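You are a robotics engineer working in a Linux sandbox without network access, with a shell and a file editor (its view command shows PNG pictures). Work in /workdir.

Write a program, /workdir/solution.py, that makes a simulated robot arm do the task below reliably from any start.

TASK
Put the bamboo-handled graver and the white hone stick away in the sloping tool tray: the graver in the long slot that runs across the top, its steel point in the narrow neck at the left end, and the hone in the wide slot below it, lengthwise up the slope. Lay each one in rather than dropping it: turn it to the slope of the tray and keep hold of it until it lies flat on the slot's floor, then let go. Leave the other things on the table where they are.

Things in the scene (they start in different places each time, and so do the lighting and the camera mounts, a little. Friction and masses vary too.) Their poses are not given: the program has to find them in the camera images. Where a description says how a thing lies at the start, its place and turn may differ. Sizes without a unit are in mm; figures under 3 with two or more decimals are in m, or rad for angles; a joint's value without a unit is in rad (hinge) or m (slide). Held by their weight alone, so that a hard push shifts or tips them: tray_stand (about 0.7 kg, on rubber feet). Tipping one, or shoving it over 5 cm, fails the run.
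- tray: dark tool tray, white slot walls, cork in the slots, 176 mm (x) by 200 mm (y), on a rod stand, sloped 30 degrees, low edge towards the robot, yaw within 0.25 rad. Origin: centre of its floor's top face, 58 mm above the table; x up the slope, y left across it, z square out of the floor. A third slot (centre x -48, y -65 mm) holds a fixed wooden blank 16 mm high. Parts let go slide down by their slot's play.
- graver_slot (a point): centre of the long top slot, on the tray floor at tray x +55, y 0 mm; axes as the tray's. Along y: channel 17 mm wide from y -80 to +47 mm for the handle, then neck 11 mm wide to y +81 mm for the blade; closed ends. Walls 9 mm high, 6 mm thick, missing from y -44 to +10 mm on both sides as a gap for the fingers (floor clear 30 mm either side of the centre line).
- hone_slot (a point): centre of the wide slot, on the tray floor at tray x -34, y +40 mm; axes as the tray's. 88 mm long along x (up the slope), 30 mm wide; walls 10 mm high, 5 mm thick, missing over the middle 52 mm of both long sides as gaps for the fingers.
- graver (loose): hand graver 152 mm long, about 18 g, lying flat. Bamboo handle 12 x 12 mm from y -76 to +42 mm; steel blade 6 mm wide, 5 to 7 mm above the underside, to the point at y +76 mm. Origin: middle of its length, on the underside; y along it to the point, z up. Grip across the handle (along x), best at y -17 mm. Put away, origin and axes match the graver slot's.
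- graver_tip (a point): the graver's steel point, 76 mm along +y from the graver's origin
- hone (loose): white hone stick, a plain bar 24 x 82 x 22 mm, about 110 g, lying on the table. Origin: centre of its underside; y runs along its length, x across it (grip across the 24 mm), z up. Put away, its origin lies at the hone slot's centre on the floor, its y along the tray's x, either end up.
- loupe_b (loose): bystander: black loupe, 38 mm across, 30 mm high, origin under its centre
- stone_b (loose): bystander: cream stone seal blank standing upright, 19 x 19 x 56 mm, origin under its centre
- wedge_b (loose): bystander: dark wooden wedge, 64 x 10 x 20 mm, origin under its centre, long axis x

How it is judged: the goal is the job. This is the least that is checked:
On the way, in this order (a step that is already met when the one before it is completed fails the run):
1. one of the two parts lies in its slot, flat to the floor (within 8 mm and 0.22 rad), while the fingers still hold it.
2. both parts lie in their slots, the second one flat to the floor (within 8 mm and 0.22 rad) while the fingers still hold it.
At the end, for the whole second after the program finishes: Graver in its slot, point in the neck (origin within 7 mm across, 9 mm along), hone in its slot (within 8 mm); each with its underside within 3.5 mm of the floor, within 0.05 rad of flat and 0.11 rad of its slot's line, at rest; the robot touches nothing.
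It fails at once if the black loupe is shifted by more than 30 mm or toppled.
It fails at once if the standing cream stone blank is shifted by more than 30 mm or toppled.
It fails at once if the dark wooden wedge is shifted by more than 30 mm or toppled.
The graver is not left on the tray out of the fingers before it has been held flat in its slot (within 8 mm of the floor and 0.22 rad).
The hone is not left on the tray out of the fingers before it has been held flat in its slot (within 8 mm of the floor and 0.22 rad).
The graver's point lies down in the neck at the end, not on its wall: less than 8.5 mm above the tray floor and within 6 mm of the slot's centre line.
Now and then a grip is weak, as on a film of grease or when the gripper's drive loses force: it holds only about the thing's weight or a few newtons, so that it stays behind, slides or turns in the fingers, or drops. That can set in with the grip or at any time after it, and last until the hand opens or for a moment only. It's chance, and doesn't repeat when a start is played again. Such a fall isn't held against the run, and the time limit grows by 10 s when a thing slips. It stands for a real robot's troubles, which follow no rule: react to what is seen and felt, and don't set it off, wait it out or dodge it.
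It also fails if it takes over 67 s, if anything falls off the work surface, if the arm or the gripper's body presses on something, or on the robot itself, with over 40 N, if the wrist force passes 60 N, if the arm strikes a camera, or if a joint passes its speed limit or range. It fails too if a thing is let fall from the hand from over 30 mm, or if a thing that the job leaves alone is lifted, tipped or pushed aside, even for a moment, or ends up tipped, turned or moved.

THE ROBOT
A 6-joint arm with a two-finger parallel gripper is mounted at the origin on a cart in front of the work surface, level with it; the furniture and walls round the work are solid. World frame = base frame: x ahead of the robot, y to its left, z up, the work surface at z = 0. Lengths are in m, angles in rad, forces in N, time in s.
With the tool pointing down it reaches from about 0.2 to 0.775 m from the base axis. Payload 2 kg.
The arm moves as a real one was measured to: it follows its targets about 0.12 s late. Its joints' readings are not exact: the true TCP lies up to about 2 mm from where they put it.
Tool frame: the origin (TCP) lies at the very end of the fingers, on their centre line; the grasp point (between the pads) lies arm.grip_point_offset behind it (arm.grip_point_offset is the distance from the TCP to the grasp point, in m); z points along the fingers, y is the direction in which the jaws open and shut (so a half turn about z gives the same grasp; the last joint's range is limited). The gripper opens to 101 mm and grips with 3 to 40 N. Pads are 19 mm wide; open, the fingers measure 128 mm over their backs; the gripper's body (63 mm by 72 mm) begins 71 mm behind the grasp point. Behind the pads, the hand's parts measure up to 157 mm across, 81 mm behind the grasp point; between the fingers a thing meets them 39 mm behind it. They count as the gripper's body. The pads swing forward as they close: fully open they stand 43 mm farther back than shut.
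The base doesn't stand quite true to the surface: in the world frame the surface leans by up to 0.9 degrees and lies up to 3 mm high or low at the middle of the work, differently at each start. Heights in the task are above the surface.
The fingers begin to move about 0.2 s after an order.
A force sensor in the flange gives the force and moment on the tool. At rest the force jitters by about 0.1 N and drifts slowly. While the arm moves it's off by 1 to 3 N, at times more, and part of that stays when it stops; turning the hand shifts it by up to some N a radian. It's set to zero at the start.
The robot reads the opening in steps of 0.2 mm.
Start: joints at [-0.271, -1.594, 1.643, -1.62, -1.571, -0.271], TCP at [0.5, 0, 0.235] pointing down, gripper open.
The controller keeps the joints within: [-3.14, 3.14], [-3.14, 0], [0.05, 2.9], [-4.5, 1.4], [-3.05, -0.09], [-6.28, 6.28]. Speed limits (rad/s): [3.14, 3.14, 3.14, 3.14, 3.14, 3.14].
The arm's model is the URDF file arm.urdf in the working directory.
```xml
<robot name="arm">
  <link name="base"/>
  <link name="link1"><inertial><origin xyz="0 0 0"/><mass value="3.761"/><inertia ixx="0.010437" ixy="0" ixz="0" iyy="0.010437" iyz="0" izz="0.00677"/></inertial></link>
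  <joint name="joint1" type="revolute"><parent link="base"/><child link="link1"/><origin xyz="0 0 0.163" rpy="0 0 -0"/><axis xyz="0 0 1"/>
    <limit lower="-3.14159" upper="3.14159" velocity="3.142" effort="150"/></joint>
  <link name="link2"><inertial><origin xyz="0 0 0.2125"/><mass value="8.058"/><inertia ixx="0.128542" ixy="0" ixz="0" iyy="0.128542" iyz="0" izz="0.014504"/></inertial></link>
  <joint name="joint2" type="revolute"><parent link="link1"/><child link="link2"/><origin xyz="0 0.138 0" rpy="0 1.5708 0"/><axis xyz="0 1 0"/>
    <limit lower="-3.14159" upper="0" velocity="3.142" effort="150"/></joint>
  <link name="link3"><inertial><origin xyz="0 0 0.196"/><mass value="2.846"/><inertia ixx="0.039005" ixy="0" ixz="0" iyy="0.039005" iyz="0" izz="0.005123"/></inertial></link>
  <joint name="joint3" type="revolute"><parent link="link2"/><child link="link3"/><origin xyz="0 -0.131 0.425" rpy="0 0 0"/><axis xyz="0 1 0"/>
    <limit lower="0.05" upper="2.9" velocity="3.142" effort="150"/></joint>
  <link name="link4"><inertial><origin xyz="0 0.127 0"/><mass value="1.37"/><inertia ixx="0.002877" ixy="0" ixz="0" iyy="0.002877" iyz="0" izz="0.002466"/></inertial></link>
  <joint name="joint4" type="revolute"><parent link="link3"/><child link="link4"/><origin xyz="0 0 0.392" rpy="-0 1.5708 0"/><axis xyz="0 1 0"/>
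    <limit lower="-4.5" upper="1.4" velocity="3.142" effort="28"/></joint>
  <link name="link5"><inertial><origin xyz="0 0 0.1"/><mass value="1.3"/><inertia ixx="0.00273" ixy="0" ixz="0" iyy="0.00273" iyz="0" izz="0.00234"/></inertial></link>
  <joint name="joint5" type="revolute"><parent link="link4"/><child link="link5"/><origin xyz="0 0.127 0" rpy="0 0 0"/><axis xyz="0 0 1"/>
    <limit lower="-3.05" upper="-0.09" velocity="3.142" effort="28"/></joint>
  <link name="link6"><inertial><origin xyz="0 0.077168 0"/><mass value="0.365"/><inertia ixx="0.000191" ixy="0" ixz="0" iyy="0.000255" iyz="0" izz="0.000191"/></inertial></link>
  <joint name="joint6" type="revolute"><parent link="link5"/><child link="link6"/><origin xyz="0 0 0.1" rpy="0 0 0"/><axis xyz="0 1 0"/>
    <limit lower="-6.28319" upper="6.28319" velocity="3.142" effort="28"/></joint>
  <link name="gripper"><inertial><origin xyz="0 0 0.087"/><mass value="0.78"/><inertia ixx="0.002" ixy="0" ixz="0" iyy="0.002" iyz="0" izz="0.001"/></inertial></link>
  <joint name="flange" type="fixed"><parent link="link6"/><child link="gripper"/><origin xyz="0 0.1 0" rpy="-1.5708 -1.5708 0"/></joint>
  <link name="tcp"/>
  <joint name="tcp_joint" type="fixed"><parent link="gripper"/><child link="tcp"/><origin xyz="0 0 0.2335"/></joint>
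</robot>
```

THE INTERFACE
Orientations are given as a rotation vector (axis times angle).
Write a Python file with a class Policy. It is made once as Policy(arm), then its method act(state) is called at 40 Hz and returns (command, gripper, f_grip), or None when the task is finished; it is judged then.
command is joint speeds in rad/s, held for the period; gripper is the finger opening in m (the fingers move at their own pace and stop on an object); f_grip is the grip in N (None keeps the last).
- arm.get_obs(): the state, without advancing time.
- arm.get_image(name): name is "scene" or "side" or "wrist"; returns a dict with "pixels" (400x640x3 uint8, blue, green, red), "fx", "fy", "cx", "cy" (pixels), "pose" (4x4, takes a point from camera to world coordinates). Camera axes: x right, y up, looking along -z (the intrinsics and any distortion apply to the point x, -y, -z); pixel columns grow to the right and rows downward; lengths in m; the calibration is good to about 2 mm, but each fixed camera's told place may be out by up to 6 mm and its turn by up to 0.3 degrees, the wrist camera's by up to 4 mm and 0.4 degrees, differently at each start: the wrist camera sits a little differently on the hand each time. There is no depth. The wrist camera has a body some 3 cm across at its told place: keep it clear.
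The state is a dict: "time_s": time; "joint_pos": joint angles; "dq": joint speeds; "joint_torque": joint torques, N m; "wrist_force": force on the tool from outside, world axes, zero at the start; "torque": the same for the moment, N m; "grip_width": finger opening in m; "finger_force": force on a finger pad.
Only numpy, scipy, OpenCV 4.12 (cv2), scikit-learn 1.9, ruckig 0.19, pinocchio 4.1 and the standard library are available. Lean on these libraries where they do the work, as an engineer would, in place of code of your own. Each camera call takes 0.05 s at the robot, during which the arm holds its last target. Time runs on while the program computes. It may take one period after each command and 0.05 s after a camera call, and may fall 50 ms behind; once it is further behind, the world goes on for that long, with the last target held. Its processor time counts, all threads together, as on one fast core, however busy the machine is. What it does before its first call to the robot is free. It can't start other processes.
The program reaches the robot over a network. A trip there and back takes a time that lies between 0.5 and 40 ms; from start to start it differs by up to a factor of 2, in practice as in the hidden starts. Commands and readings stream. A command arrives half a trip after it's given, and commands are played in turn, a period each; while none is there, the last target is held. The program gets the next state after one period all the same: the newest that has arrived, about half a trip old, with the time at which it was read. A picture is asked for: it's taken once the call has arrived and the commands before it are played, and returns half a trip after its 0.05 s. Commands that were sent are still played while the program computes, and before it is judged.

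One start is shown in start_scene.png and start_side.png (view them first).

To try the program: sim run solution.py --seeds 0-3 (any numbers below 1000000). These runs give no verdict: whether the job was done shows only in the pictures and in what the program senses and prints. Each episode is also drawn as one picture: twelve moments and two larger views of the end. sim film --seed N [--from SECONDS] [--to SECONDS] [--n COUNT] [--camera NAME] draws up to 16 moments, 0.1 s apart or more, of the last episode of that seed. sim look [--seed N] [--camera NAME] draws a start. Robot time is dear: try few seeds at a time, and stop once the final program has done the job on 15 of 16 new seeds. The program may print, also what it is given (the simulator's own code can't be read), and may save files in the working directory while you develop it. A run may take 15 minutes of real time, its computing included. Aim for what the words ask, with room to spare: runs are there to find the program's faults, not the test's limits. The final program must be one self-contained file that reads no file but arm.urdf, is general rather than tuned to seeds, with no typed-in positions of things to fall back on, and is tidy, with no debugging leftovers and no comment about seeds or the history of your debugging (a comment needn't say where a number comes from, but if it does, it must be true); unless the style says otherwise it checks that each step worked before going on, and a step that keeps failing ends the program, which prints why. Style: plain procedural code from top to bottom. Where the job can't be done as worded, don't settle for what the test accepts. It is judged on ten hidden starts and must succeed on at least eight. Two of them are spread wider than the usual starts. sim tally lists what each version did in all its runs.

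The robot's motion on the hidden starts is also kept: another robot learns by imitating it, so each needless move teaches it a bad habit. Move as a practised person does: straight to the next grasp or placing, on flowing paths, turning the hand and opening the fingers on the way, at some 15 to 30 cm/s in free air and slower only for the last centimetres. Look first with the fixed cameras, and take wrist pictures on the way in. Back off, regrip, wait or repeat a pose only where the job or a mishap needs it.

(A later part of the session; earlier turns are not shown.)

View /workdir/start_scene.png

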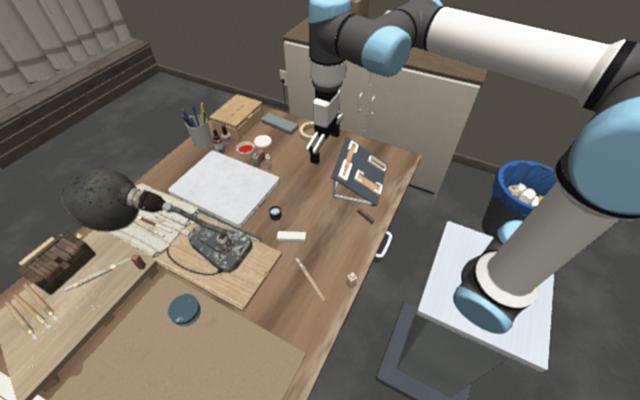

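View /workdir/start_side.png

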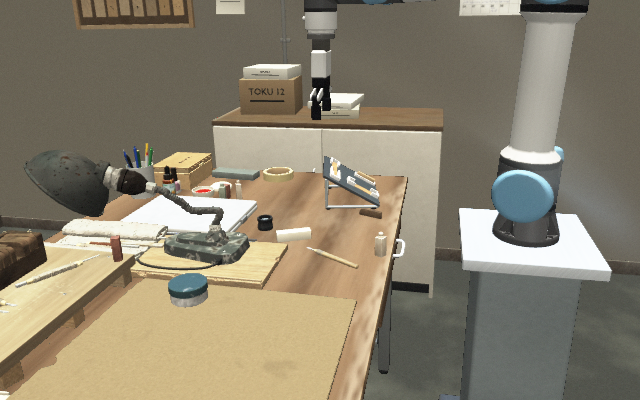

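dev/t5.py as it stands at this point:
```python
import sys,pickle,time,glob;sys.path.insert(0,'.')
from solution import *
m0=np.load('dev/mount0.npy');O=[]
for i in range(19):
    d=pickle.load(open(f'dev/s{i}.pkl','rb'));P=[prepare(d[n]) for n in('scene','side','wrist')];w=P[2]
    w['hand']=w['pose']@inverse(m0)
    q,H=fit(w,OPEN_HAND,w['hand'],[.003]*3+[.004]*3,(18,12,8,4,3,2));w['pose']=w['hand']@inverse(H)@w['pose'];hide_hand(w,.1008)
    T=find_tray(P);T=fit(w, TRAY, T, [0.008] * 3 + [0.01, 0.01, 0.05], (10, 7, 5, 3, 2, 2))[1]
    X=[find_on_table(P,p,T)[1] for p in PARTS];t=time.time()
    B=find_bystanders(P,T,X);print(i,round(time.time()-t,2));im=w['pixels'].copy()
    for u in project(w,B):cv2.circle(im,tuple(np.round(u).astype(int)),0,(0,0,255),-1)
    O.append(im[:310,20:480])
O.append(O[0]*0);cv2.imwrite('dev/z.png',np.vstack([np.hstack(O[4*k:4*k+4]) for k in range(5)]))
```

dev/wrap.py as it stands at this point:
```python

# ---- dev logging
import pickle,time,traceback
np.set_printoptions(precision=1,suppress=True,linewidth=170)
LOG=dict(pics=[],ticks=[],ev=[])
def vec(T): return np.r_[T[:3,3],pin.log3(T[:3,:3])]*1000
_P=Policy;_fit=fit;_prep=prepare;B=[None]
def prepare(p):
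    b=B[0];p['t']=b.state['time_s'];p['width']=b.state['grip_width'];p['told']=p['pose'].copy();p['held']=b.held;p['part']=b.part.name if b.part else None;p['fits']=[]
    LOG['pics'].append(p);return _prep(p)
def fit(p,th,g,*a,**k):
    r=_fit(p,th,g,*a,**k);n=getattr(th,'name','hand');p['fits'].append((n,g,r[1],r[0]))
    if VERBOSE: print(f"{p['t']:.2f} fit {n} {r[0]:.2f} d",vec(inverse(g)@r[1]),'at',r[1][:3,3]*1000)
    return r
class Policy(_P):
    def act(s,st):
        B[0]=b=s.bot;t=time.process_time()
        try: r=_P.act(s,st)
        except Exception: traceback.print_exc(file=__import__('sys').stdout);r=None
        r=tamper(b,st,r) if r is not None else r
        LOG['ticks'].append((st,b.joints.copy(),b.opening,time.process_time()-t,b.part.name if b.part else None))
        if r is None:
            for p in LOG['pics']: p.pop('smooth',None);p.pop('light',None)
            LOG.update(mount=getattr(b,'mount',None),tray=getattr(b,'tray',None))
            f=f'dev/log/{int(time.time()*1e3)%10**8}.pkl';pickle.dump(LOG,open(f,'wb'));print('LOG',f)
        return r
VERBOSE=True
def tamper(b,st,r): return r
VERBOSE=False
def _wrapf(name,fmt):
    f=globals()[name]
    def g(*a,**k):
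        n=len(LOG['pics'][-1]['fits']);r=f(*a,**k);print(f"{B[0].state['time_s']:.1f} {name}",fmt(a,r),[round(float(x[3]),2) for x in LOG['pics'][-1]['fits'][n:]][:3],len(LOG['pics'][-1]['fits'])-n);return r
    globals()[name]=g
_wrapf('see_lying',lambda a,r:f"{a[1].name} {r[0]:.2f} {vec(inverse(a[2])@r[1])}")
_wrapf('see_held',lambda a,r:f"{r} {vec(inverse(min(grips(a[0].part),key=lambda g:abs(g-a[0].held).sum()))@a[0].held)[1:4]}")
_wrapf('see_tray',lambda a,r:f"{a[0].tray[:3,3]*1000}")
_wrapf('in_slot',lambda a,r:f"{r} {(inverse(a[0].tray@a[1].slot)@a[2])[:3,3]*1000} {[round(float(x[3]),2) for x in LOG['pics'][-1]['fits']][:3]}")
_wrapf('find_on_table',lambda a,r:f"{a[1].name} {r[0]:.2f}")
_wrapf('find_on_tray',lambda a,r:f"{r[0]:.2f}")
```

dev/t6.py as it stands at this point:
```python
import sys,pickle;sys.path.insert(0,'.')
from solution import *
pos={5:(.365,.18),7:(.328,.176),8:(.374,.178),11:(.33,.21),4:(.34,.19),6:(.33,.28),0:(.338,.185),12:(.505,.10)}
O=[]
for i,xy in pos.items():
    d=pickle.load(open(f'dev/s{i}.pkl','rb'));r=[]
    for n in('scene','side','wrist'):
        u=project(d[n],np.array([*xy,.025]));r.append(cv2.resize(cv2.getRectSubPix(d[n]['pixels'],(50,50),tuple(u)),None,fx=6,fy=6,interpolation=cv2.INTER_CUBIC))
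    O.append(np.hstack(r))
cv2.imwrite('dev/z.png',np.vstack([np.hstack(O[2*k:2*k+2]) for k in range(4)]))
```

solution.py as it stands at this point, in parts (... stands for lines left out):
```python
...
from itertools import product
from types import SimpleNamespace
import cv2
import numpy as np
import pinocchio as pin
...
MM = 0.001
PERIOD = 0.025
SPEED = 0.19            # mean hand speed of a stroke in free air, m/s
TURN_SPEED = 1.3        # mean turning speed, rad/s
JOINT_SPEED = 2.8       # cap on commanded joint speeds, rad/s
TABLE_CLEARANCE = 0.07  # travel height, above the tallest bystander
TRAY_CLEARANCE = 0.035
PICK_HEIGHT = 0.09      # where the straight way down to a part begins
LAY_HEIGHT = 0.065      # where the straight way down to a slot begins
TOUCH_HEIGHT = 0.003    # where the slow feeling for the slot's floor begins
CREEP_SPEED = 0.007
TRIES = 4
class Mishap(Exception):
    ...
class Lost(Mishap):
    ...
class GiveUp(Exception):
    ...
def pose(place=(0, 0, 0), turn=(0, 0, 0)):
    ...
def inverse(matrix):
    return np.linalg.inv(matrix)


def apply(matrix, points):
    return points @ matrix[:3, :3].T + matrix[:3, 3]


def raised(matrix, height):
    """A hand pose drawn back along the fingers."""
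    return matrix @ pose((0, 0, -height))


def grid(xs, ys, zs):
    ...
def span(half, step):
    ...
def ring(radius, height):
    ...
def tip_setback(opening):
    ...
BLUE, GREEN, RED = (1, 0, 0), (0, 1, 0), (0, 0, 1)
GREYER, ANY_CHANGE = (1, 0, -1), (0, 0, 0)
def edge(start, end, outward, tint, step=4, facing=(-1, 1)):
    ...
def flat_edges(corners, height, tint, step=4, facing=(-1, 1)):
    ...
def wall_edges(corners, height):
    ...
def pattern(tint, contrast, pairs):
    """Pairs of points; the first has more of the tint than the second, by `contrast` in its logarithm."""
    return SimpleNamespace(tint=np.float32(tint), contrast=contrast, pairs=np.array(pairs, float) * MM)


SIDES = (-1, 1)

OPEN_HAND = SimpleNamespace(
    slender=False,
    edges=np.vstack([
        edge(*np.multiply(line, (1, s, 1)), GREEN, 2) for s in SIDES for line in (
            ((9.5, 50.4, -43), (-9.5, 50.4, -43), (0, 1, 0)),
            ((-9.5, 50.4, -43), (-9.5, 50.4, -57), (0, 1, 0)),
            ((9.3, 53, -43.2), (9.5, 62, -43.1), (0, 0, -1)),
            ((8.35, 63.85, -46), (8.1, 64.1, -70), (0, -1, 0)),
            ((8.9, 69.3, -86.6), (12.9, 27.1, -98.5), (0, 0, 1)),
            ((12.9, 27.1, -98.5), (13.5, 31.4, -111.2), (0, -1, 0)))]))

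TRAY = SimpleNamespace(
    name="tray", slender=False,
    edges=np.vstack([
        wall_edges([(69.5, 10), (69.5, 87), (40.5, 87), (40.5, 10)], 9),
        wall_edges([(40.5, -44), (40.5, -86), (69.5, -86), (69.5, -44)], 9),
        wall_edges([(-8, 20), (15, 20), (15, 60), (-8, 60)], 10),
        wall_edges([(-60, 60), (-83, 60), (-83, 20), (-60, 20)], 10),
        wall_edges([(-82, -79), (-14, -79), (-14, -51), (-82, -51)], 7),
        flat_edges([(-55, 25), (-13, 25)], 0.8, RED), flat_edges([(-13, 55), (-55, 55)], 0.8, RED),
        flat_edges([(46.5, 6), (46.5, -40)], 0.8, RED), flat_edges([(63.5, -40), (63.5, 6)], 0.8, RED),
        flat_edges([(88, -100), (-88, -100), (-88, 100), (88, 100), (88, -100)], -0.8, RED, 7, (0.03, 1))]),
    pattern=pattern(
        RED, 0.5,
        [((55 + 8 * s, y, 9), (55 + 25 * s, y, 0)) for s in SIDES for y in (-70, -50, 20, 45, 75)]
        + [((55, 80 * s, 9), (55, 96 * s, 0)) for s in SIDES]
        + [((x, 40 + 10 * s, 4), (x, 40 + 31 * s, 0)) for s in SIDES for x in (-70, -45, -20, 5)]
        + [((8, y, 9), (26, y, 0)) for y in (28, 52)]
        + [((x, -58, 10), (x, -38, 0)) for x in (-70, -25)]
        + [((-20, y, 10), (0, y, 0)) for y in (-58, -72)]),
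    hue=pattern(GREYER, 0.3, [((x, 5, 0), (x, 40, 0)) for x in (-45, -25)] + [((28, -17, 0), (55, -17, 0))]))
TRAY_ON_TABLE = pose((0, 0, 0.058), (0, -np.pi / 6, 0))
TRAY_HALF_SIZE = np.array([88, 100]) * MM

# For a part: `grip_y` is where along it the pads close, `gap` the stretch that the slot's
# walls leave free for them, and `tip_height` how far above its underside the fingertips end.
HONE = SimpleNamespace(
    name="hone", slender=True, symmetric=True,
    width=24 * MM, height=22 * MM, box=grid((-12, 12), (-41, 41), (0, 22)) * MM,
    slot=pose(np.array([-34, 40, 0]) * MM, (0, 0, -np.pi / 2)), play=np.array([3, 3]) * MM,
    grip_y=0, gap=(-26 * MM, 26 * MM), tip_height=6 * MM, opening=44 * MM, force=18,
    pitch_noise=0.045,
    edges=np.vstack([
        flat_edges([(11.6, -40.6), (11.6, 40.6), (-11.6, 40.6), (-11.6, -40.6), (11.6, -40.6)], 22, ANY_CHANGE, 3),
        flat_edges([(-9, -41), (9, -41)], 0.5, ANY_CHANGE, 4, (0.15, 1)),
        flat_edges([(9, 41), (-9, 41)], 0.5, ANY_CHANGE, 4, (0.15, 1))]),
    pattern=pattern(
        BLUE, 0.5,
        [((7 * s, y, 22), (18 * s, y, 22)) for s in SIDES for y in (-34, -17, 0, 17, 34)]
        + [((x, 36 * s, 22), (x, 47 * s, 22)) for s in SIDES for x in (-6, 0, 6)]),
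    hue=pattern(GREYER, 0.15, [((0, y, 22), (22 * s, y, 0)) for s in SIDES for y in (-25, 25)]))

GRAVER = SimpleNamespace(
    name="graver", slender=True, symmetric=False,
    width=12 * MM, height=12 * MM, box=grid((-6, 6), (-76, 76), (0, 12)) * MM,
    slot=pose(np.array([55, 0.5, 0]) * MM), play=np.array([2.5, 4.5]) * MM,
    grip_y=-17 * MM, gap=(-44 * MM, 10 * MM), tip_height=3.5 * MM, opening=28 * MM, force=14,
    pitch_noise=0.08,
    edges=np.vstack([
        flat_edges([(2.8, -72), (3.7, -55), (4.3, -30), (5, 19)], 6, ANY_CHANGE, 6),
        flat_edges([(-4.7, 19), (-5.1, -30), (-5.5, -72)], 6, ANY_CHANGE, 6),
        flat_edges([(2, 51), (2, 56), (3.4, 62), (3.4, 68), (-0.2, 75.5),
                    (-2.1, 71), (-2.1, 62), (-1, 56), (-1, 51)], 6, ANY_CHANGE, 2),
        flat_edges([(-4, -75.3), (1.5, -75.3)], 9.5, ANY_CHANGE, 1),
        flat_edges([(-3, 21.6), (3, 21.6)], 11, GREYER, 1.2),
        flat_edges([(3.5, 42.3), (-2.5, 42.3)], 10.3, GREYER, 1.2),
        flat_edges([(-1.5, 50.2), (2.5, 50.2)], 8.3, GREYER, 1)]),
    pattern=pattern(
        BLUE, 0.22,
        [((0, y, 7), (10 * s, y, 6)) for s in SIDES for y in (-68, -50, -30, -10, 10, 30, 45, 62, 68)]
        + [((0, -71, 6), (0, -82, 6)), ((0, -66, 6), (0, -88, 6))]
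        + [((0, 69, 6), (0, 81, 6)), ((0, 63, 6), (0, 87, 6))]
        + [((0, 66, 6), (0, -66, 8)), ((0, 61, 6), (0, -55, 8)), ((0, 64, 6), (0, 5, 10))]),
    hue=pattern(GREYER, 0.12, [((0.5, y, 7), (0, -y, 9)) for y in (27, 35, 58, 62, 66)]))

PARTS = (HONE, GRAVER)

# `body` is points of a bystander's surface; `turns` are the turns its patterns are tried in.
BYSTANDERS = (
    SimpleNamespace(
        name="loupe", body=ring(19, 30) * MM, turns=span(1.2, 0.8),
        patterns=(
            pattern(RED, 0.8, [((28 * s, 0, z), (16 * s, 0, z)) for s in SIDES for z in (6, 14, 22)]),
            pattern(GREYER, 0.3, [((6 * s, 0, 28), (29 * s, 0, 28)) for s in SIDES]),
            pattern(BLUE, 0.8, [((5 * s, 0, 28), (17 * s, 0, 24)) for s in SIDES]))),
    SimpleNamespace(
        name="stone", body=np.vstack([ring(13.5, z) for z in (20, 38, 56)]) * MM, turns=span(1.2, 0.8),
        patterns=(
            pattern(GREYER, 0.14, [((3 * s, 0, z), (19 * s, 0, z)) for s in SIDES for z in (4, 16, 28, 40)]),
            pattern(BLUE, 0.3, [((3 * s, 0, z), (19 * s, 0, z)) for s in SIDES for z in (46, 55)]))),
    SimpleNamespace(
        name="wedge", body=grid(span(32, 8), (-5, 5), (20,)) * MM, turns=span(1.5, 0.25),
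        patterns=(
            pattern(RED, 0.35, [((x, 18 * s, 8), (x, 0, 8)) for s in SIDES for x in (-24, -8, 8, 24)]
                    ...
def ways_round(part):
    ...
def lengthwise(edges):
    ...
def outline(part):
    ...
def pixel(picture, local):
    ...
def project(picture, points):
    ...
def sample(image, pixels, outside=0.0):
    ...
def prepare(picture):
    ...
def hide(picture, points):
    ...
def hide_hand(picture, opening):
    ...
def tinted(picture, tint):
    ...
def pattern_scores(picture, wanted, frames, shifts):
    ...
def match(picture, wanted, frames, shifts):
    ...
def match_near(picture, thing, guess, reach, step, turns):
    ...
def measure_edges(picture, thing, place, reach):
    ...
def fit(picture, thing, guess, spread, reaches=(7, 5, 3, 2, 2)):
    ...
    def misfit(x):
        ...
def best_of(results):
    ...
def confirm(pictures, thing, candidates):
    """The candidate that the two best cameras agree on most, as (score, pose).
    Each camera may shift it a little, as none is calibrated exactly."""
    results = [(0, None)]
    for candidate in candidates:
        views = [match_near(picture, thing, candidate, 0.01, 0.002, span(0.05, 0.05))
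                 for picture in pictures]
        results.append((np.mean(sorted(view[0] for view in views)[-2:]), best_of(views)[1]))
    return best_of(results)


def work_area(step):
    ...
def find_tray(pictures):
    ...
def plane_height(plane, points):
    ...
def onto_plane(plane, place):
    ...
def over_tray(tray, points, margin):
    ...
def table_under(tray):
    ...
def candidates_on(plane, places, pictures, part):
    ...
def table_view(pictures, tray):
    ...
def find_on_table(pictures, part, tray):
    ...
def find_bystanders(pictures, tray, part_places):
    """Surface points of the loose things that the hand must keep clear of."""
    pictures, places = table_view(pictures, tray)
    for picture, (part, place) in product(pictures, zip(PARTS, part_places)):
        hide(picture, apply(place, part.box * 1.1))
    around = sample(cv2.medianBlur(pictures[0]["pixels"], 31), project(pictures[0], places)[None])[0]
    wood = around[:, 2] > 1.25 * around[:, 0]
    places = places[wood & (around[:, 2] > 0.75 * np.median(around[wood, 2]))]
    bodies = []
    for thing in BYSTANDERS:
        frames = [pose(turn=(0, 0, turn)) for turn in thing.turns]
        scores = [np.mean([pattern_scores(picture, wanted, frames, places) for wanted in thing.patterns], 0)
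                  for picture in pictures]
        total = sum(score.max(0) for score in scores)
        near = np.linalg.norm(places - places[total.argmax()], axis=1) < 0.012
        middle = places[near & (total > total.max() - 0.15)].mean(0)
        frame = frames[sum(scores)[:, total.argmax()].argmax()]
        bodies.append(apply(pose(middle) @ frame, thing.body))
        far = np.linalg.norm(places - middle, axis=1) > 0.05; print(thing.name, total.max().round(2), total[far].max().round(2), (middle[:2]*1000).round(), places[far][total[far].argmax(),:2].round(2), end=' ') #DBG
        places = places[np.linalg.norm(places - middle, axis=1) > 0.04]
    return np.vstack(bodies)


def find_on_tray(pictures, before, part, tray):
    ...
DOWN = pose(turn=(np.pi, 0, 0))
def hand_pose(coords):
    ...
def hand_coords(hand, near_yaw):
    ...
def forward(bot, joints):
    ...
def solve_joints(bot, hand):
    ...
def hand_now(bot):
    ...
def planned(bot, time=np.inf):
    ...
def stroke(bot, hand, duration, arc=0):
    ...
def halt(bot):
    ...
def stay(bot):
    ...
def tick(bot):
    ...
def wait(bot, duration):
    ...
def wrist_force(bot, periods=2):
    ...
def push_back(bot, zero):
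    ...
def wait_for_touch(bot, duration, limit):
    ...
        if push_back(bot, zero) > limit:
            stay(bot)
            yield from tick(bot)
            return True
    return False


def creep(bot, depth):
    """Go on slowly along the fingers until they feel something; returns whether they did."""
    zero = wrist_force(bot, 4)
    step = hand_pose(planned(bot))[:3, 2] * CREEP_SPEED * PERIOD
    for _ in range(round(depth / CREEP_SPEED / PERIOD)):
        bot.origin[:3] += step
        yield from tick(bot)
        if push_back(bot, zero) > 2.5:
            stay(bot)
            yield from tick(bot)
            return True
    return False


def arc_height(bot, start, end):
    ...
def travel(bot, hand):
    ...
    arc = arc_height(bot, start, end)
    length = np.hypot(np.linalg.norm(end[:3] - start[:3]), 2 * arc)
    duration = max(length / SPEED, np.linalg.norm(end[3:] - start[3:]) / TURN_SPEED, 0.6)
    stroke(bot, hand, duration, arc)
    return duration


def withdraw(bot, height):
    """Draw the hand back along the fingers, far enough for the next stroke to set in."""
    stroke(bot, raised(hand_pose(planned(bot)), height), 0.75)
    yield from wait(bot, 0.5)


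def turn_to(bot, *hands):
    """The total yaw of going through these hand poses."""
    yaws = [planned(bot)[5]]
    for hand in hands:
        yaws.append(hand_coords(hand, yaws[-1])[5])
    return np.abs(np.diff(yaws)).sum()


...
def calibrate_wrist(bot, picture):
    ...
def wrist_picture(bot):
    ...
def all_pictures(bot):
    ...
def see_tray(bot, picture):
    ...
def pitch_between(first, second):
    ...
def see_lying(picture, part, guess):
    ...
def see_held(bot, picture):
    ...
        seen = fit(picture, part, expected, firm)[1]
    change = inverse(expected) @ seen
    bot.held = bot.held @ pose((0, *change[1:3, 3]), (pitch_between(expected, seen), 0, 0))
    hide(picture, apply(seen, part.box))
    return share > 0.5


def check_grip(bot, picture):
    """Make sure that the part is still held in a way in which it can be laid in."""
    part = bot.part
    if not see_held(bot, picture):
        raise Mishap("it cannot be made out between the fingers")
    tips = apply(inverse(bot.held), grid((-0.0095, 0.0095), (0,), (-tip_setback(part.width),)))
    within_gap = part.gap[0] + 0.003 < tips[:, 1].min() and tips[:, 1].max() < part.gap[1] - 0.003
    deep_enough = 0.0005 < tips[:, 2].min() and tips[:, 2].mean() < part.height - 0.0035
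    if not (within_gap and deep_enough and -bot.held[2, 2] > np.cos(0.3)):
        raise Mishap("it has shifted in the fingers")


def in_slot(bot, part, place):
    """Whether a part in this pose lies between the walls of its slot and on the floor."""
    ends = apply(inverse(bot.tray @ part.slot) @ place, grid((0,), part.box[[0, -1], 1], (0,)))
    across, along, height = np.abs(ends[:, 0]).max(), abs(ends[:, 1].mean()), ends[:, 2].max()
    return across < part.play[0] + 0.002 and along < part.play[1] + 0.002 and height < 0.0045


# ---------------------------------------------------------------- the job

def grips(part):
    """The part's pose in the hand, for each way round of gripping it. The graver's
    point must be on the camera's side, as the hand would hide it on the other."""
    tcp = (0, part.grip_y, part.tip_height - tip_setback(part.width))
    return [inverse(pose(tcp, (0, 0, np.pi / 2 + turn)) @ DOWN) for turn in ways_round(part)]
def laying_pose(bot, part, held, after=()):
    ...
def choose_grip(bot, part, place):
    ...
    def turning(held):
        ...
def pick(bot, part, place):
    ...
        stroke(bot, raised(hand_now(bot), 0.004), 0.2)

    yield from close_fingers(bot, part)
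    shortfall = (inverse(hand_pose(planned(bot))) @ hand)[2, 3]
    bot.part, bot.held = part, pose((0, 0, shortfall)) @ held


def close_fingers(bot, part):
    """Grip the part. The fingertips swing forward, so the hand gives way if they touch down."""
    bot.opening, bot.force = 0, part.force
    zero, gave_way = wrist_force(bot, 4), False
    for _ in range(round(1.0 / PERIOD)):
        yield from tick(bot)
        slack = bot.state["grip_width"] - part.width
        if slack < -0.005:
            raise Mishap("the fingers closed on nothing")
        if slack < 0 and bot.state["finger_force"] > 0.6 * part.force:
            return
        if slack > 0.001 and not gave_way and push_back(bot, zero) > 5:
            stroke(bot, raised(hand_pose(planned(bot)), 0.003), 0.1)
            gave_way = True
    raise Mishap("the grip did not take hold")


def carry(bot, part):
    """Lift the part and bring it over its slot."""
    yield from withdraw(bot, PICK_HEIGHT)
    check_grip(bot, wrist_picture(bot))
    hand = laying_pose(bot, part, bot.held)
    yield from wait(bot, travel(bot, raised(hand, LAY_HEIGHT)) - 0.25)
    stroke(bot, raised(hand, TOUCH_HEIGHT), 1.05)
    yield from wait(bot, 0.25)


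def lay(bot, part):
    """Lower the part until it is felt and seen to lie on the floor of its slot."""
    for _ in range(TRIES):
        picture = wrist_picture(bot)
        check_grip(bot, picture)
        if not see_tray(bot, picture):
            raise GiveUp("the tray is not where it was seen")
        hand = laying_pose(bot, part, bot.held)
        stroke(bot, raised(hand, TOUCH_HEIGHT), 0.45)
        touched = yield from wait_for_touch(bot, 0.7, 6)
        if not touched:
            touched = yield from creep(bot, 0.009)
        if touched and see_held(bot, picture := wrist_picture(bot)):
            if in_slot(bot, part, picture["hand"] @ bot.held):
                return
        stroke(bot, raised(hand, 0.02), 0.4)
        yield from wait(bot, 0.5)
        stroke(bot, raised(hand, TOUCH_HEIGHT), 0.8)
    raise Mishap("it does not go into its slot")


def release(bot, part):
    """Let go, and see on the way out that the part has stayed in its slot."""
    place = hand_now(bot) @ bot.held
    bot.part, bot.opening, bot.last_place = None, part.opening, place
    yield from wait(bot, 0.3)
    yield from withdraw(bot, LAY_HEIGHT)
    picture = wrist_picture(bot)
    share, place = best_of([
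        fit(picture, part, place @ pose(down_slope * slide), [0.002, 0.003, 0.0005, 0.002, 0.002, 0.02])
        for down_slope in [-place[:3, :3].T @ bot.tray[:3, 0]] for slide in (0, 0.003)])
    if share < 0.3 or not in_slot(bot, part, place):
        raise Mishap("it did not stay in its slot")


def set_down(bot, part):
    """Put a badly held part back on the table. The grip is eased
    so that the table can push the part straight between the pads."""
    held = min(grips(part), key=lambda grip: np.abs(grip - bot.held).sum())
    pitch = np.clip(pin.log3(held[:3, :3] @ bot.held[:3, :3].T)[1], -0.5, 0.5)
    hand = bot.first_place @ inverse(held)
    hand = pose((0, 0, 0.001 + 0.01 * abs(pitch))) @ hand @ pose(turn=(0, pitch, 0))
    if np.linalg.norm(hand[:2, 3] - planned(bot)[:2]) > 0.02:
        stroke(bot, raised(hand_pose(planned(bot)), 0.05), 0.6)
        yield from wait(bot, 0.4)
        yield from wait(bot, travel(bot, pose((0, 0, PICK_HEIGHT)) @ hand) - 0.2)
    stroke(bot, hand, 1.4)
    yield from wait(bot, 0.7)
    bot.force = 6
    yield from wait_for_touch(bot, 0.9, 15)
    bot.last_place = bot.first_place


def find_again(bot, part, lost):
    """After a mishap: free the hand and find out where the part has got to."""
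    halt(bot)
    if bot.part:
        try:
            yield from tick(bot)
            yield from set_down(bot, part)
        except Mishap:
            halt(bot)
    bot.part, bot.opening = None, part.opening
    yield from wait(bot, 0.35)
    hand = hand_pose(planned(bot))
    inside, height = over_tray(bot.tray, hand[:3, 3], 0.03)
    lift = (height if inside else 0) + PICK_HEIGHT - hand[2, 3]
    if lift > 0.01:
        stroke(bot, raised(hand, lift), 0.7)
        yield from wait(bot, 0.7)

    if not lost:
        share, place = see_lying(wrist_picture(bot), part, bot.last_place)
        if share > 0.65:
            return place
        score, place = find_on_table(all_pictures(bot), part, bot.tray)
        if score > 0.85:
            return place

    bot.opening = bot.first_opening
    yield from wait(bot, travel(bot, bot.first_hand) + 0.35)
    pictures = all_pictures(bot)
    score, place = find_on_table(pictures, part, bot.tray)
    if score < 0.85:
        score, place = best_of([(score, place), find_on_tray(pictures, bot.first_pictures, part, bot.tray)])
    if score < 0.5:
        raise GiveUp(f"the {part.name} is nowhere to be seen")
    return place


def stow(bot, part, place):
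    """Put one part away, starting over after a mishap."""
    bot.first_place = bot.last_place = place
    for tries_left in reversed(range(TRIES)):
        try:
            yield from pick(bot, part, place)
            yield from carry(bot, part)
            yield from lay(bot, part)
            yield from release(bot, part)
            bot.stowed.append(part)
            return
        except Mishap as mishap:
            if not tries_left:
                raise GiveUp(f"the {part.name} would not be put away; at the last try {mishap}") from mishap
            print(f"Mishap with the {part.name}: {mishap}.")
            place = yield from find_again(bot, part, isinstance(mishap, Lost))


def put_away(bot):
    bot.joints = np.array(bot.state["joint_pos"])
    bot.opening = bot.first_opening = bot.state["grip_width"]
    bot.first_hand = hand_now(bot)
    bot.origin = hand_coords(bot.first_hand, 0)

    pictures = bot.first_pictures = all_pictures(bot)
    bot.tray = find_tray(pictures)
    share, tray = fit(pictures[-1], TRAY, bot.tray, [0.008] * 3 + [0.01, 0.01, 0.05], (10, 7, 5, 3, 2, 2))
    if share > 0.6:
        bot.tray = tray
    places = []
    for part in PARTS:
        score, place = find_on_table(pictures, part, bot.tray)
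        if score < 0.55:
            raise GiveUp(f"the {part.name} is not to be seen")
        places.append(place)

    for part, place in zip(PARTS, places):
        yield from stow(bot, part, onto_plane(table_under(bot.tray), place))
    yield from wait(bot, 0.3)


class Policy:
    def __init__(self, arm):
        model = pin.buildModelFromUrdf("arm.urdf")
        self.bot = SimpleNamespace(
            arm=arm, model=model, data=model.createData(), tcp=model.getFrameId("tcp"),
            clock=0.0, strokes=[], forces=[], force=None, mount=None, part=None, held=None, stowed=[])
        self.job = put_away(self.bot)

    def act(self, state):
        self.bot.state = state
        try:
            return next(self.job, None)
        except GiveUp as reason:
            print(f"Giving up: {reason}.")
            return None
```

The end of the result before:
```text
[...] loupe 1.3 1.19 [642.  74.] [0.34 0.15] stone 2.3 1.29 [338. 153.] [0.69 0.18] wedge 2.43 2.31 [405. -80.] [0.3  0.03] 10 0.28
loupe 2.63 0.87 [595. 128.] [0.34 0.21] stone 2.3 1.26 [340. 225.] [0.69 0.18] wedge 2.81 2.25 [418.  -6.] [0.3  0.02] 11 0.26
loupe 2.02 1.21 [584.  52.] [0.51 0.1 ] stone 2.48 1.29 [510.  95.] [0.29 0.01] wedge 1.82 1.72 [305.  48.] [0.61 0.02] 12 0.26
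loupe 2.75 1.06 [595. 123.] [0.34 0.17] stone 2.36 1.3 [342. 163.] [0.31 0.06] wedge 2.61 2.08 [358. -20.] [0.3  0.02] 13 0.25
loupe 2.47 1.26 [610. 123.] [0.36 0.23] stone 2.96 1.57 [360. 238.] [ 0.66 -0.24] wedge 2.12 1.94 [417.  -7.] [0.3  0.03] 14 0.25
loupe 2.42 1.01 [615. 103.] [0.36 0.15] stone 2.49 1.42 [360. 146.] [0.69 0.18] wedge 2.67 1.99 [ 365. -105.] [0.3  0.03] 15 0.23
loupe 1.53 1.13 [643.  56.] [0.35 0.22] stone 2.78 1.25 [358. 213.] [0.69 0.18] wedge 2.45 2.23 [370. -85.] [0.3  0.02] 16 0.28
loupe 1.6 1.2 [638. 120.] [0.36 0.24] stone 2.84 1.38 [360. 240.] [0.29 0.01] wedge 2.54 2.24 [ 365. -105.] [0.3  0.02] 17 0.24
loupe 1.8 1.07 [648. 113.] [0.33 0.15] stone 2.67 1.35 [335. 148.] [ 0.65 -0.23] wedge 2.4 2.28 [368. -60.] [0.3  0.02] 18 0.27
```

```bash
cd /workdir; python - <<'E'
s=open('solution.py').read()
def rep(a,b,n=1):
    global s
    assert s.count(a)>=1,a
    s=s.replace(a,b)
rep('''    around = sample(cv2.medianBlur(pictures[0]["pixels"], 31), project(pictures[0], places)[None])[0]
    wood = around[:, 2] > 1.25 * around[:, 0]
    places = places[wood & (around[:, 2] > 0.75 * np.median(around[wood, 2]))]
''','''    around = cv2.medianBlur(pictures[0]["pixels"], 31)
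    wood = cv2.erode(np.uint8(around[..., 2] > 1.25 * around[..., 0]), np.ones((7, 7), np.uint8))
    places = places[sample(wood, project(pictures[0], places)[None])[0] > 0]
''')
rep('''            pattern(GREYER, 0.3, [((6 * s, 0, 28), (29 * s, 0, 28)) for s in SIDES]),
''','')
open('solution.py','w').write(s)
E
python dev/t5.py
```

```text
loupe 2.04 1.07 [585. 105.] [0.31 0.06] stone 1.81 1.44 [338. 196.] [0.31 0.07] wedge 2.26 2.23 [378. -55.] [0.3  0.02] 0 0.26
loupe 1.39 1.0 [646.  64.] [0.31 0.06] stone 2.7 1.29 [342. 144.] [0.69 0.18] wedge 2.31 1.81 [371. -69.] [0.55 0.21] 1 0.23
loupe 1.72 1.04 [630.  75.] [ 0.66 -0.22] stone 2.48 1.28 [410. 155.] [0.69 0.19] wedge 2.04 1.81 [358. -45.] [0.31 0.06] 2 0.22
loupe 2.18 1.04 [620.  88.] [0.31 0.06] stone 2.4 1.27 [502. 118.] [0.69 0.18] wedge 2.5 2.14 [ 370. -120.] [0.3  0.04] 3 0.3
loupe 2.41 1.05 [610.  70.] [0.31 0.05] stone 2.59 1.32 [350. 215.] [0.31 0.07] wedge 2.13 1.81 [356. -38.] [0.62 0.03] 4 0.22
loupe 2.58 1.1 [615. 125.] [ 0.68 -0.29] stone 1.77 1.56 [366. 171.] [0.31 0.07] wedge 2.8 1.82 [358. -65.] [0.54 0.31] 5 0.23
loupe 2.35 0.92 [608. 105.] [ 0.66 -0.26] stone 2.53 1.13 [330. 283.] [0.7  0.18] wedge 2.7 1.95 [363. -70.] [0.54 0.19] 6 0.22
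loupe 2.32 1.25 [595. 120.] [0.31 0.29] stone 1.76 1.2 [329. 181.] [0.31 0.45] wedge 2.39 1.75 [400. -32.] [0.6  0.38] 7 0.2
loupe 2.59 1.12 [580. 100.] [ 0.35 -0.11] stone 2.43 1.26 [370. 175.] [0.69 0.17] wedge 2.61 1.86 [ 350. -103.] [0.54 0.21] 8 0.27
loupe 1.19 1.06 [627. 110.] [0.31 0.06] stone 2.73 1.27 [410. 255.] [0.31 0.06] wedge 2.23 1.78 [363. -92.] [0.54 0.25] 9 0.2
loupe 1.06 1.02 [643.  71.] [0.29 0.09] stone 2.3 1.29 [338. 153.] [0.69 0.18] wedge 2.43 2.31 [405. -80.] [0.3  0.03] 10 0.28
loupe 2.57 0.95 [595. 128.] [0.64 0.3 ] stone 2.3 1.21 [340. 225.] [0.59 0.17] wedge 2.81 1.96 [418.  -6.] [0.6  0.09] 11 0.22
loupe 1.75 1.01 [583.  53.] [ 0.68 -0.27] stone 2.48 1.16 [510.  95.] [0.7  0.18] wedge 1.82 1.72 [305.  48.] [0.61 0.02] 12 0.23
loupe 2.63 1.01 [595. 123.] [0.31 0.02] stone 2.36 1.3 [342. 163.] [0.31 0.06] wedge 2.61 2.08 [358. -20.] [0.3  0.02] 13 0.23
loupe 2.29 0.9 [610. 123.] [ 0.67 -0.26] stone 2.96 1.57 [360. 238.] [ 0.66 -0.24] wedge 2.12 1.87 [417.  -7.] [0.31 0.03] 14 0.24
loupe 2.3 1.04 [615. 105.] [0.32 0.25] stone 2.49 1.35 [360. 146.] [0.69 0.18] wedge 2.67 1.75 [ 365. -105.] [0.63 0.06] 15 0.22
loupe 1.39 1.06 [643.  53.] [0.31 0.06] stone 2.78 1.25 [358. 213.] [0.69 0.18] wedge 2.45 1.99 [370. -85.] [ 0.3  -0.25] 16 0.27
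loupe 1.54 1.02 [640. 120.] [ 0.66 -0.23] stone 2.84 1.2 [360. 240.] [ 0.66 -0.22] wedge 2.54 1.75 [ 365. -105.] [0.31 0.05] 17 0.24
loupe 1.71 1.03 [648. 113.] [0.31 0.06] stone 2.67 1.35 [335. 148.] [ 0.65 -0.23] wedge 2.4 2.28 [368. -60.] [0.3  0.02] 18 0.28
```

```bash
cd /workdir; sed -i '/#DBG/d' solution.py; python - <<'E'
s=open('solution.py').read()
def rep(a,b,n=1):
    global s
    assert s.count(a)>=1,a
    s=s.replace(a,b)
def block(a,b,new):
    global s
    i=s.index(a);j=s.index(b,i);s=s[:i]+new+s[j:]
block('def raised','def grid','''def raised(matrix, height, plane):
    """A pose moved away from a plane."""
    return pose(plane[:3, 2] * height) @ matrix


''')
rep('np.vstack([ring(13.5, z) for z in (20, 38, 56)]) * MM','ring(13.5, 56) * MM')
rep("`body` is points of a bystander's surface","`body` is the outline of a bystander's top")
rep('"""Surface points of the loose things','"""Top outlines of the loose things')
rep("opening=44","opening=38");rep("opening=28","opening=24")
rep("TRIES = 4","PAD_HALF_WIDTH = 0.0095\nELBOW_ROOM = 0.008      # clearance wanted between the hand and other things at a grip\nTRIES = 4")
rep('''        results.append((np.mean(sorted(view[0] for view in views)[-2:]), best_of(views)[1]))''','''        scores = [view[0] for view in views]
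        place = views[-1][1] if scores[-1] > max(scores) - 0.15 else best_of(views)[1]
        results.append((np.mean(sorted(scores)[-2:]), place))''')
rep('''    Each camera may shift it a little, as none is calibrated exactly."""''','''    Each camera may shift it a little; the last, at the wrist, is trusted most."""''')
block('def withdraw','def turn_to','''def withdraw(bot, height, plane):
    """Move straight away from a plane, until far enough for the next stroke to set in."""
    stroke(bot, raised(hand_pose(planned(bot)), height, plane), 0.75)
    yield from wait(bot, 0.5)


''')
rep('''def creep(bot, depth):
    """Go on slowly along the fingers until they feel something; returns whether they did."""''','''def creep(bot, depth, plane):
    """Go on slowly towards a plane until something is felt; returns whether it was."""''')
rep("step = hand_pose(planned(bot))[:3, 2] * CREEP","step = -plane[:3, 2] * CREEP")
block('def check_grip','def in_slot','''def check_grip(bot, picture):
    if not see_held(bot, picture):
        raise Mishap("it cannot be made out between the fingers")
    if not can_lay(bot.part, bot.held):
        raise Mishap("it does not sit well in the fingers")


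''')
block('# ---------------------------------------------------------------- the job','def close_fingers','''# ---------------------------------------------------------------- grips
# A grip is the part's pose in the hand.

def grip(part, turn, shift=0, lean=0):
    """A grip one way round, shifted along the part and with the hand leaning along it.
    Unturned, the camera is over the part's +y end, so that the graver's point stays in view."""
    tips = (0, part.grip_y + shift, part.tip_height + PAD_HALF_WIDTH * abs(np.sin(lean)))
    hand = pose(tips, (lean, 0, 0)) @ pose(turn=(0, 0, np.pi / 2 + turn)) @ DOWN
    return inverse(hand @ pose((0, 0, tip_setback(part.width))))


def can_lay(part, held):
    """Whether a grip is deep enough and keeps the pads off the slot's floor and walls."""
    back = -tip_setback(part.width)
    pads = apply(inverse(held), grid((-PAD_HALF_WIDTH, PAD_HALF_WIDTH), (0,), (back, back - 0.007)))
    tips = pads[::2, 2]
    return (part.gap[0] + 0.002 < pads[:, 1].min() and pads[:, 1].max() < part.gap[1] - 0.002
            and tips.min() > 0.0005 and tips.mean() < part.height - 0.003 and -held[2, 2] > np.cos(0.4))


def clearance(part, held, obstacles):
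    """Distance from the opened fingers, knuckles and body to points given in the part's frame."""
    half, back = part.opening / 2, tip_setback(part.opening)
    boxes = np.array([(0.010, half + 0.014, -back), (0.0135, half + 0.029, -back - 0.036), (0.032, 0.036, -0.086)])
    points = apply(held, obstacles)
    points[:, :2] = np.abs(points[:, :2])
    beyond = points[:, None] - boxes
    return (np.linalg.norm(np.maximum(beyond, 0), axis=2) + np.minimum(beyond.max(2), 0)).min(initial=1)


def laying_pose(bot, part, held, after=()):
    """The hand pose that puts the part in its slot with the least turning."""
    hands = [bot.tray @ part.slot @ pose(turn=(0, 0, turn)) @ inverse(held) for turn in ways_round(part)]
    return min(hands, key=lambda hand: turn_to(bot, *after, hand))


def choose_grip(bot, part, place):
    """The way round that needs the least turning, shifted and leant no more than it takes
    to keep clear of other things. A grip that cannot lay the part is the last resort."""
    def turning(turn):
        hand = place @ inverse(grip(part, turn))
        return turn_to(bot, hand, laying_pose(bot, part, grip(part, turn), [hand]))

    turn = min(ways_round(part), key=turning)
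    tops = [bot.bystanders, apply(bot.tray, TRAY.edges[::2, :3])]
    tops += [apply(bot.places[other.name], other.edges[:, :3]) for other in PARTS if other is not part]
    tops = apply(inverse(place), np.vstack(tops))
    tops = tops[(tops[:, 2] > 0.003) & (np.linalg.norm(tops[:, :2], axis=1) < 0.13)]
    obstacles = np.vstack([tops * (1, 1, level) for level in np.linspace(0.2, 1, 5)])

    options = []
    for shift, lean in product(span(part.grip_range, 0.006), span(0.3, 0.15)):
        held = grip(part, turn, shift, lean)
        room = clearance(part, held, obstacles)
        cost = 5 * max(ELBOW_ROOM - room, 0) + 0.3 * abs(shift) + 0.02 * abs(lean)
        options.append((cost + (0 if can_lay(part, held) else 0.04), room, held))
    _, room, held = min(options, key=lambda option: option[0])
    if room < -0.003:
        raise GiveUp(f"there is no room for the fingers beside the {part.name}")
    return held


# ---------------------------------------------------------------- the job

def pick(bot, part):
    """Take up the part, correcting the aim from a picture on the way down."""
    place = bot.places[part.name]
    held = choose_grip(bot, part, place)
    bot.opening = part.opening
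    yield from wait(bot, travel(bot, raised(place @ inverse(held), PICK_HEIGHT, place)) - 0.3)
    stroke(bot, place @ inverse(held), 1.15)
    yield from wait(bot, 0.3)

    share, place = see_lying(wrist_picture(bot), part, place)
    if share < 0.4:
        raise Lost("it is not where it was seen")
    bot.places[part.name] = place
    hand = place @ inverse(held)
    stroke(bot, hand, 0.45)
    if (yield from wait_for_touch(bot, 0.8, 7)):
        if (inverse(hand_now(bot)) @ hand)[2, 3] > part.height / 2:
            raise Mishap("the fingers met something on the way down")
        stroke(bot, raised(hand_now(bot), 0.004, place), 0.2)

    yield from close_fingers(bot, part, place)
    bot.part, bot.held = part, inverse(hand_pose(planned(bot))) @ place


''')
rep("def close_fingers(bot, part):","def close_fingers(bot, part, place):")
rep("raised(hand_pose(planned(bot)), 0.003), 0.1)","raised(hand_pose(planned(bot)), 0.003, place), 0.1)")
rep("yield from withdraw(bot, PICK_HEIGHT)","yield from withdraw(bot, PICK_HEIGHT, bot.places[part.name])")
rep("raised(hand, LAY_HEIGHT)","raised(hand, LAY_HEIGHT, bot.tray)");rep("raised(hand, TOUCH_HEIGHT)","raised(hand, TOUCH_HEIGHT, bot.tray)")
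rep("raised(hand, 0.02)","raised(hand, 0.02, bot.tray)");rep("creep(bot, 0.009)","creep(bot, 0.009, bot.tray)")
rep("withdraw(bot, LAY_HEIGHT)","withdraw(bot, LAY_HEIGHT, bot.tray)")
rep("    pitch_noise=0.045,","    grip_range=30 * MM, pitch_noise=0.045,");rep("    pitch_noise=0.08,","    grip_range=48 * MM, pitch_noise=0.08,")
block('def release','class Policy','''def release(bot, part):
    """Let go, and see on the way out that the part has stayed in its slot."""
    place = bot.places[part.name] = hand_now(bot) @ bot.held
    bot.part, bot.opening = None, part.opening
    yield from wait(bot, 0.3)
    yield from withdraw(bot, LAY_HEIGHT, bot.tray)
    picture = wrist_picture(bot)
    spread = [0.002, 0.003, 0.0005, 0.002, 0.002, 0.02]
    share, place = best_of([fit(picture, part, pose(-slide * bot.tray[:3, 0]) @ place, spread)
                            for slide in (0, 0.003)])
    if share < 0.3 or not in_slot(bot, part, place):
        raise Mishap("it did not stay in its slot")


def set_down(bot, part):
    """Put a badly held part back where it lay at first. The grip is eased
    so that the table can push the part straight between the pads."""
    def difference(held):
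        return np.linalg.norm((inverse(held) - inverse(bot.held)) * (0.03, 0.03, 0.03, 1))

    place = bot.places[part.name] = bot.first_places[part.name]
    held = min((grip(part, *way) for way in product(ways_round(part), span(part.grip_range, 0.006), span(0.45, 0.15))),
               key=difference)
    hand = raised(place @ inverse(held), 0.001, place)
    if np.linalg.norm(hand[:2, 3] - planned(bot)[:2]) > 0.03:
        yield from withdraw(bot, 0.05, place)
        yield from wait(bot, travel(bot, raised(hand, PICK_HEIGHT + 0.03, place)) - 0.2)
    stroke(bot, hand, 1.5)
    yield from wait(bot, 0.6)
    bot.force = 6
    yield from wait_for_touch(bot, 1.0, 18)


def free_hand(bot, part):
    """After a mishap: stop, put down what is held, open the fingers and rise to look."""
    halt(bot)
    if bot.part and bot.state["finger_force"] > 0.3:
        try:
            yield from tick(bot)
            yield from set_down(bot, part)
        except Mishap:
            halt(bot)
    bot.part, bot.opening = None, part.opening
    yield from wait(bot, 0.35)
    hand = hand_pose(planned(bot))
    plane = bot.tray if over_tray(bot.tray, hand[:3, 3], 0)[0] else table_under(bot.tray)
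    lift = PICK_HEIGHT - (inverse(plane) @ hand)[2, 3]
    if lift > 0.01:
        stroke(bot, raised(hand, lift, plane), 0.7)
        yield from wait(bot, 0.7)


def find_again(bot, part, lost):
    """Where the part has got to. If it does not show from here, the hand goes back
    to its first pose, where it hides little and the first pictures can be compared."""
    if not lost:
        pictures = all_pictures(bot)
        share, place = see_lying(pictures[-1], part, bot.places[part.name])
        if share > 0.65:
            return place
        score, place = find_on_table(pictures, part, bot.tray)
        if score > 0.85:
            return place
    bot.opening = bot.first_opening
    yield from wait(bot, travel(bot, bot.first_hand) + 0.35)
    pictures = all_pictures(bot)
    score, place = find_on_table(pictures, part, bot.tray)
    if score < 0.85:
        score, place = best_of([(score, place), find_on_tray(pictures, bot.first_pictures, part, bot.tray)])
    if score < 0.6:
        raise GiveUp(f"the {part.name} is nowhere to be seen")
    return place


def stow(bot, part):
    """Put one part away, starting over after a mishap."""
    for tries_left in reversed(range(TRIES)):
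        try:
            yield from pick(bot, part)
            yield from carry(bot, part)
            yield from lay(bot, part)
            yield from release(bot, part)
            bot.stowed.append(part)
            return
        except Mishap as mishap:
            print(f"Mishap with the {part.name}: {mishap}.")
            yield from free_hand(bot, part)
            if tries_left:
                bot.places[part.name] = yield from find_again(bot, part, isinstance(mishap, Lost))
    raise GiveUp(f"the {part.name} could not be put away in {TRIES} tries")


def survey(bot):
    """Find the tray, the parts and the bystanders before moving."""
    pictures = bot.first_pictures = all_pictures(bot)
    bot.tray = find_tray(pictures)
    share, tray = fit(pictures[-1], TRAY, bot.tray, [0.008] * 3 + [0.01, 0.01, 0.05], (10, 7, 5, 3, 2, 2))
    if share > 0.6:
        bot.tray = tray
    for part in PARTS:
        score, bot.first_places[part.name] = find_on_table(pictures, part, bot.tray)
        if score < 0.6:
            raise GiveUp(f"the {part.name} is not to be seen")
    bot.bystanders = find_bystanders(pictures, bot.tray, bot.first_places.values())
    bot.places = dict(bot.first_places)


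def put_away(bot):
    bot.joints = np.array(bot.state["joint_pos"])
    bot.opening = bot.first_opening = bot.state["grip_width"]
    bot.first_hand = hand_now(bot)
    bot.origin = hand_coords(bot.first_hand, 0)
    survey(bot)
    for part in PARTS:
        bot.places[part.name] = onto_plane(table_under(bot.tray), bot.places[part.name])
        yield from stow(bot, part)
    yield from wait(bot, 0.3)


''')
rep("part=None, held=None, stowed=[])","part=None, held=None,\n            first_places={}, stowed=[])")
open('solution.py','w').write(s)
w=open('dev/wrap.py').read()
w=w.replace("min(grips(a[0].part),key=lambda g:abs(g-a[0].held).sum())","min([grip(a[0].part,t) for t in ways_round(a[0].part)],key=lambda g:abs(g-a[0].held).sum())")
w+='''_wrapf('choose_grip',lambda a,r:f"{a[1].name} tcp {inverse(r)[:3,3]*1000} lean {inverse(r)[1,2]:.2f}")
'''
open('dev/wrap.py','w').write(w)
E
cat > dev/t7.py <<'E'
import sys,pickle,time,glob;sys.path.insert(0,'.')
import solution as S
from solution import *
_c=S.clearance;R={}
def c(p,h,o):
    r=_c(p,h,o);R[h.tobytes()]=r;return r
S.clearance=c
for i in range(19):
    d=pickle.load(open(f'dev/s{i}.pkl','rb'));b=Policy(SimpleNamespace(get_image=lambda n:d[n])).bot;b.state=d['state'];b.origin=hand_coords(hand_now(b),0);survey(b);o=str(i)
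    for p in PARTS:
        t=time.time();h=choose_grip(b,p,b.places[p.name]);o+=f" | {p.name} y {inverse(h)[1,3]*1000:.0f} lean {inverse(h)[1,2]:.2f} room {R[h.tobytes()]*1000:.0f} {can_lay(p,h)} {time.time()-t:.3f}"
    print(o)
E
python dev/t7.py
```

```text
0 | hone y 0 lean 0.00 room 35 True 0.007 | graver y -17 lean -0.00 room 24 True 0.008
1 | hone y 0 lean 0.00 room 1000 True 0.004 | graver y -17 lean -0.00 room 1000 True 0.005
2 | hone y 0 lean 0.00 room 31 True 0.006 | graver y -17 lean -0.00 room 60 True 0.007
3 | hone y 0 lean 0.00 room 23 True 0.006 | graver y -17 lean -0.00 room 25 True 0.007
4 | hone y 0 lean 0.00 room 16 True 0.008 | graver y -17 lean -0.00 room 1000 True 0.005
5 | hone y 0 lean 0.00 room 26 True 0.006 | graver y -17 lean -0.00 room 54 True 0.007
6 | hone y 0 lean 0.00 room 9 True 0.007 | graver y -17 lean -0.00 room 29 True 0.010
7 | hone y 0 lean 0.00 room 16 True 0.005 | graver y -17 lean -0.00 room 58 True 0.006
8 | hone y 0 lean 0.00 room 47 True 0.006 | graver y -17 lean -0.00 room 68 True 0.007
9 | hone y 0 lean 0.00 room 31 True 0.005 | graver y -17 lean -0.00 room 43 True 0.007
10 | hone y 0 lean 0.00 room 99 True 0.005 | graver y -17 lean -0.00 room 45 True 0.006
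11 | hone y 0 lean 0.00 room 75 True 0.008 | graver y -17 lean -0.00 room 59 True 0.010
12 | hone y 0 lean 0.00 room 42 True 0.006 | graver y -29 lean -0.00 room 8 True 0.009
13 | hone y 0 lean 0.00 room 31 True 0.006 | graver y -17 lean -0.00 room 66 True 0.006
14 | hone y 0 lean 0.00 room 32 True 0.005 | graver y -17 lean -0.00 room 23 True 0.011
15 | hone y 0 lean 0.00 room 12 True 0.005 | graver y -5 lean -0.30 room 12 True 0.006
16 | hone y 0 lean 0.00 room 57 True 0.005 | graver y -17 lean -0.00 room 75 True 0.006
17 | hone y 0 lean 0.00 room 30 True 0.005 | graver y -17 lean -0.00 room 1000 True 0.005
18 | hone y 0 lean 0.00 room 30 True 0.005 | graver y -17 lean -0.00 room 44 True 0.007
```

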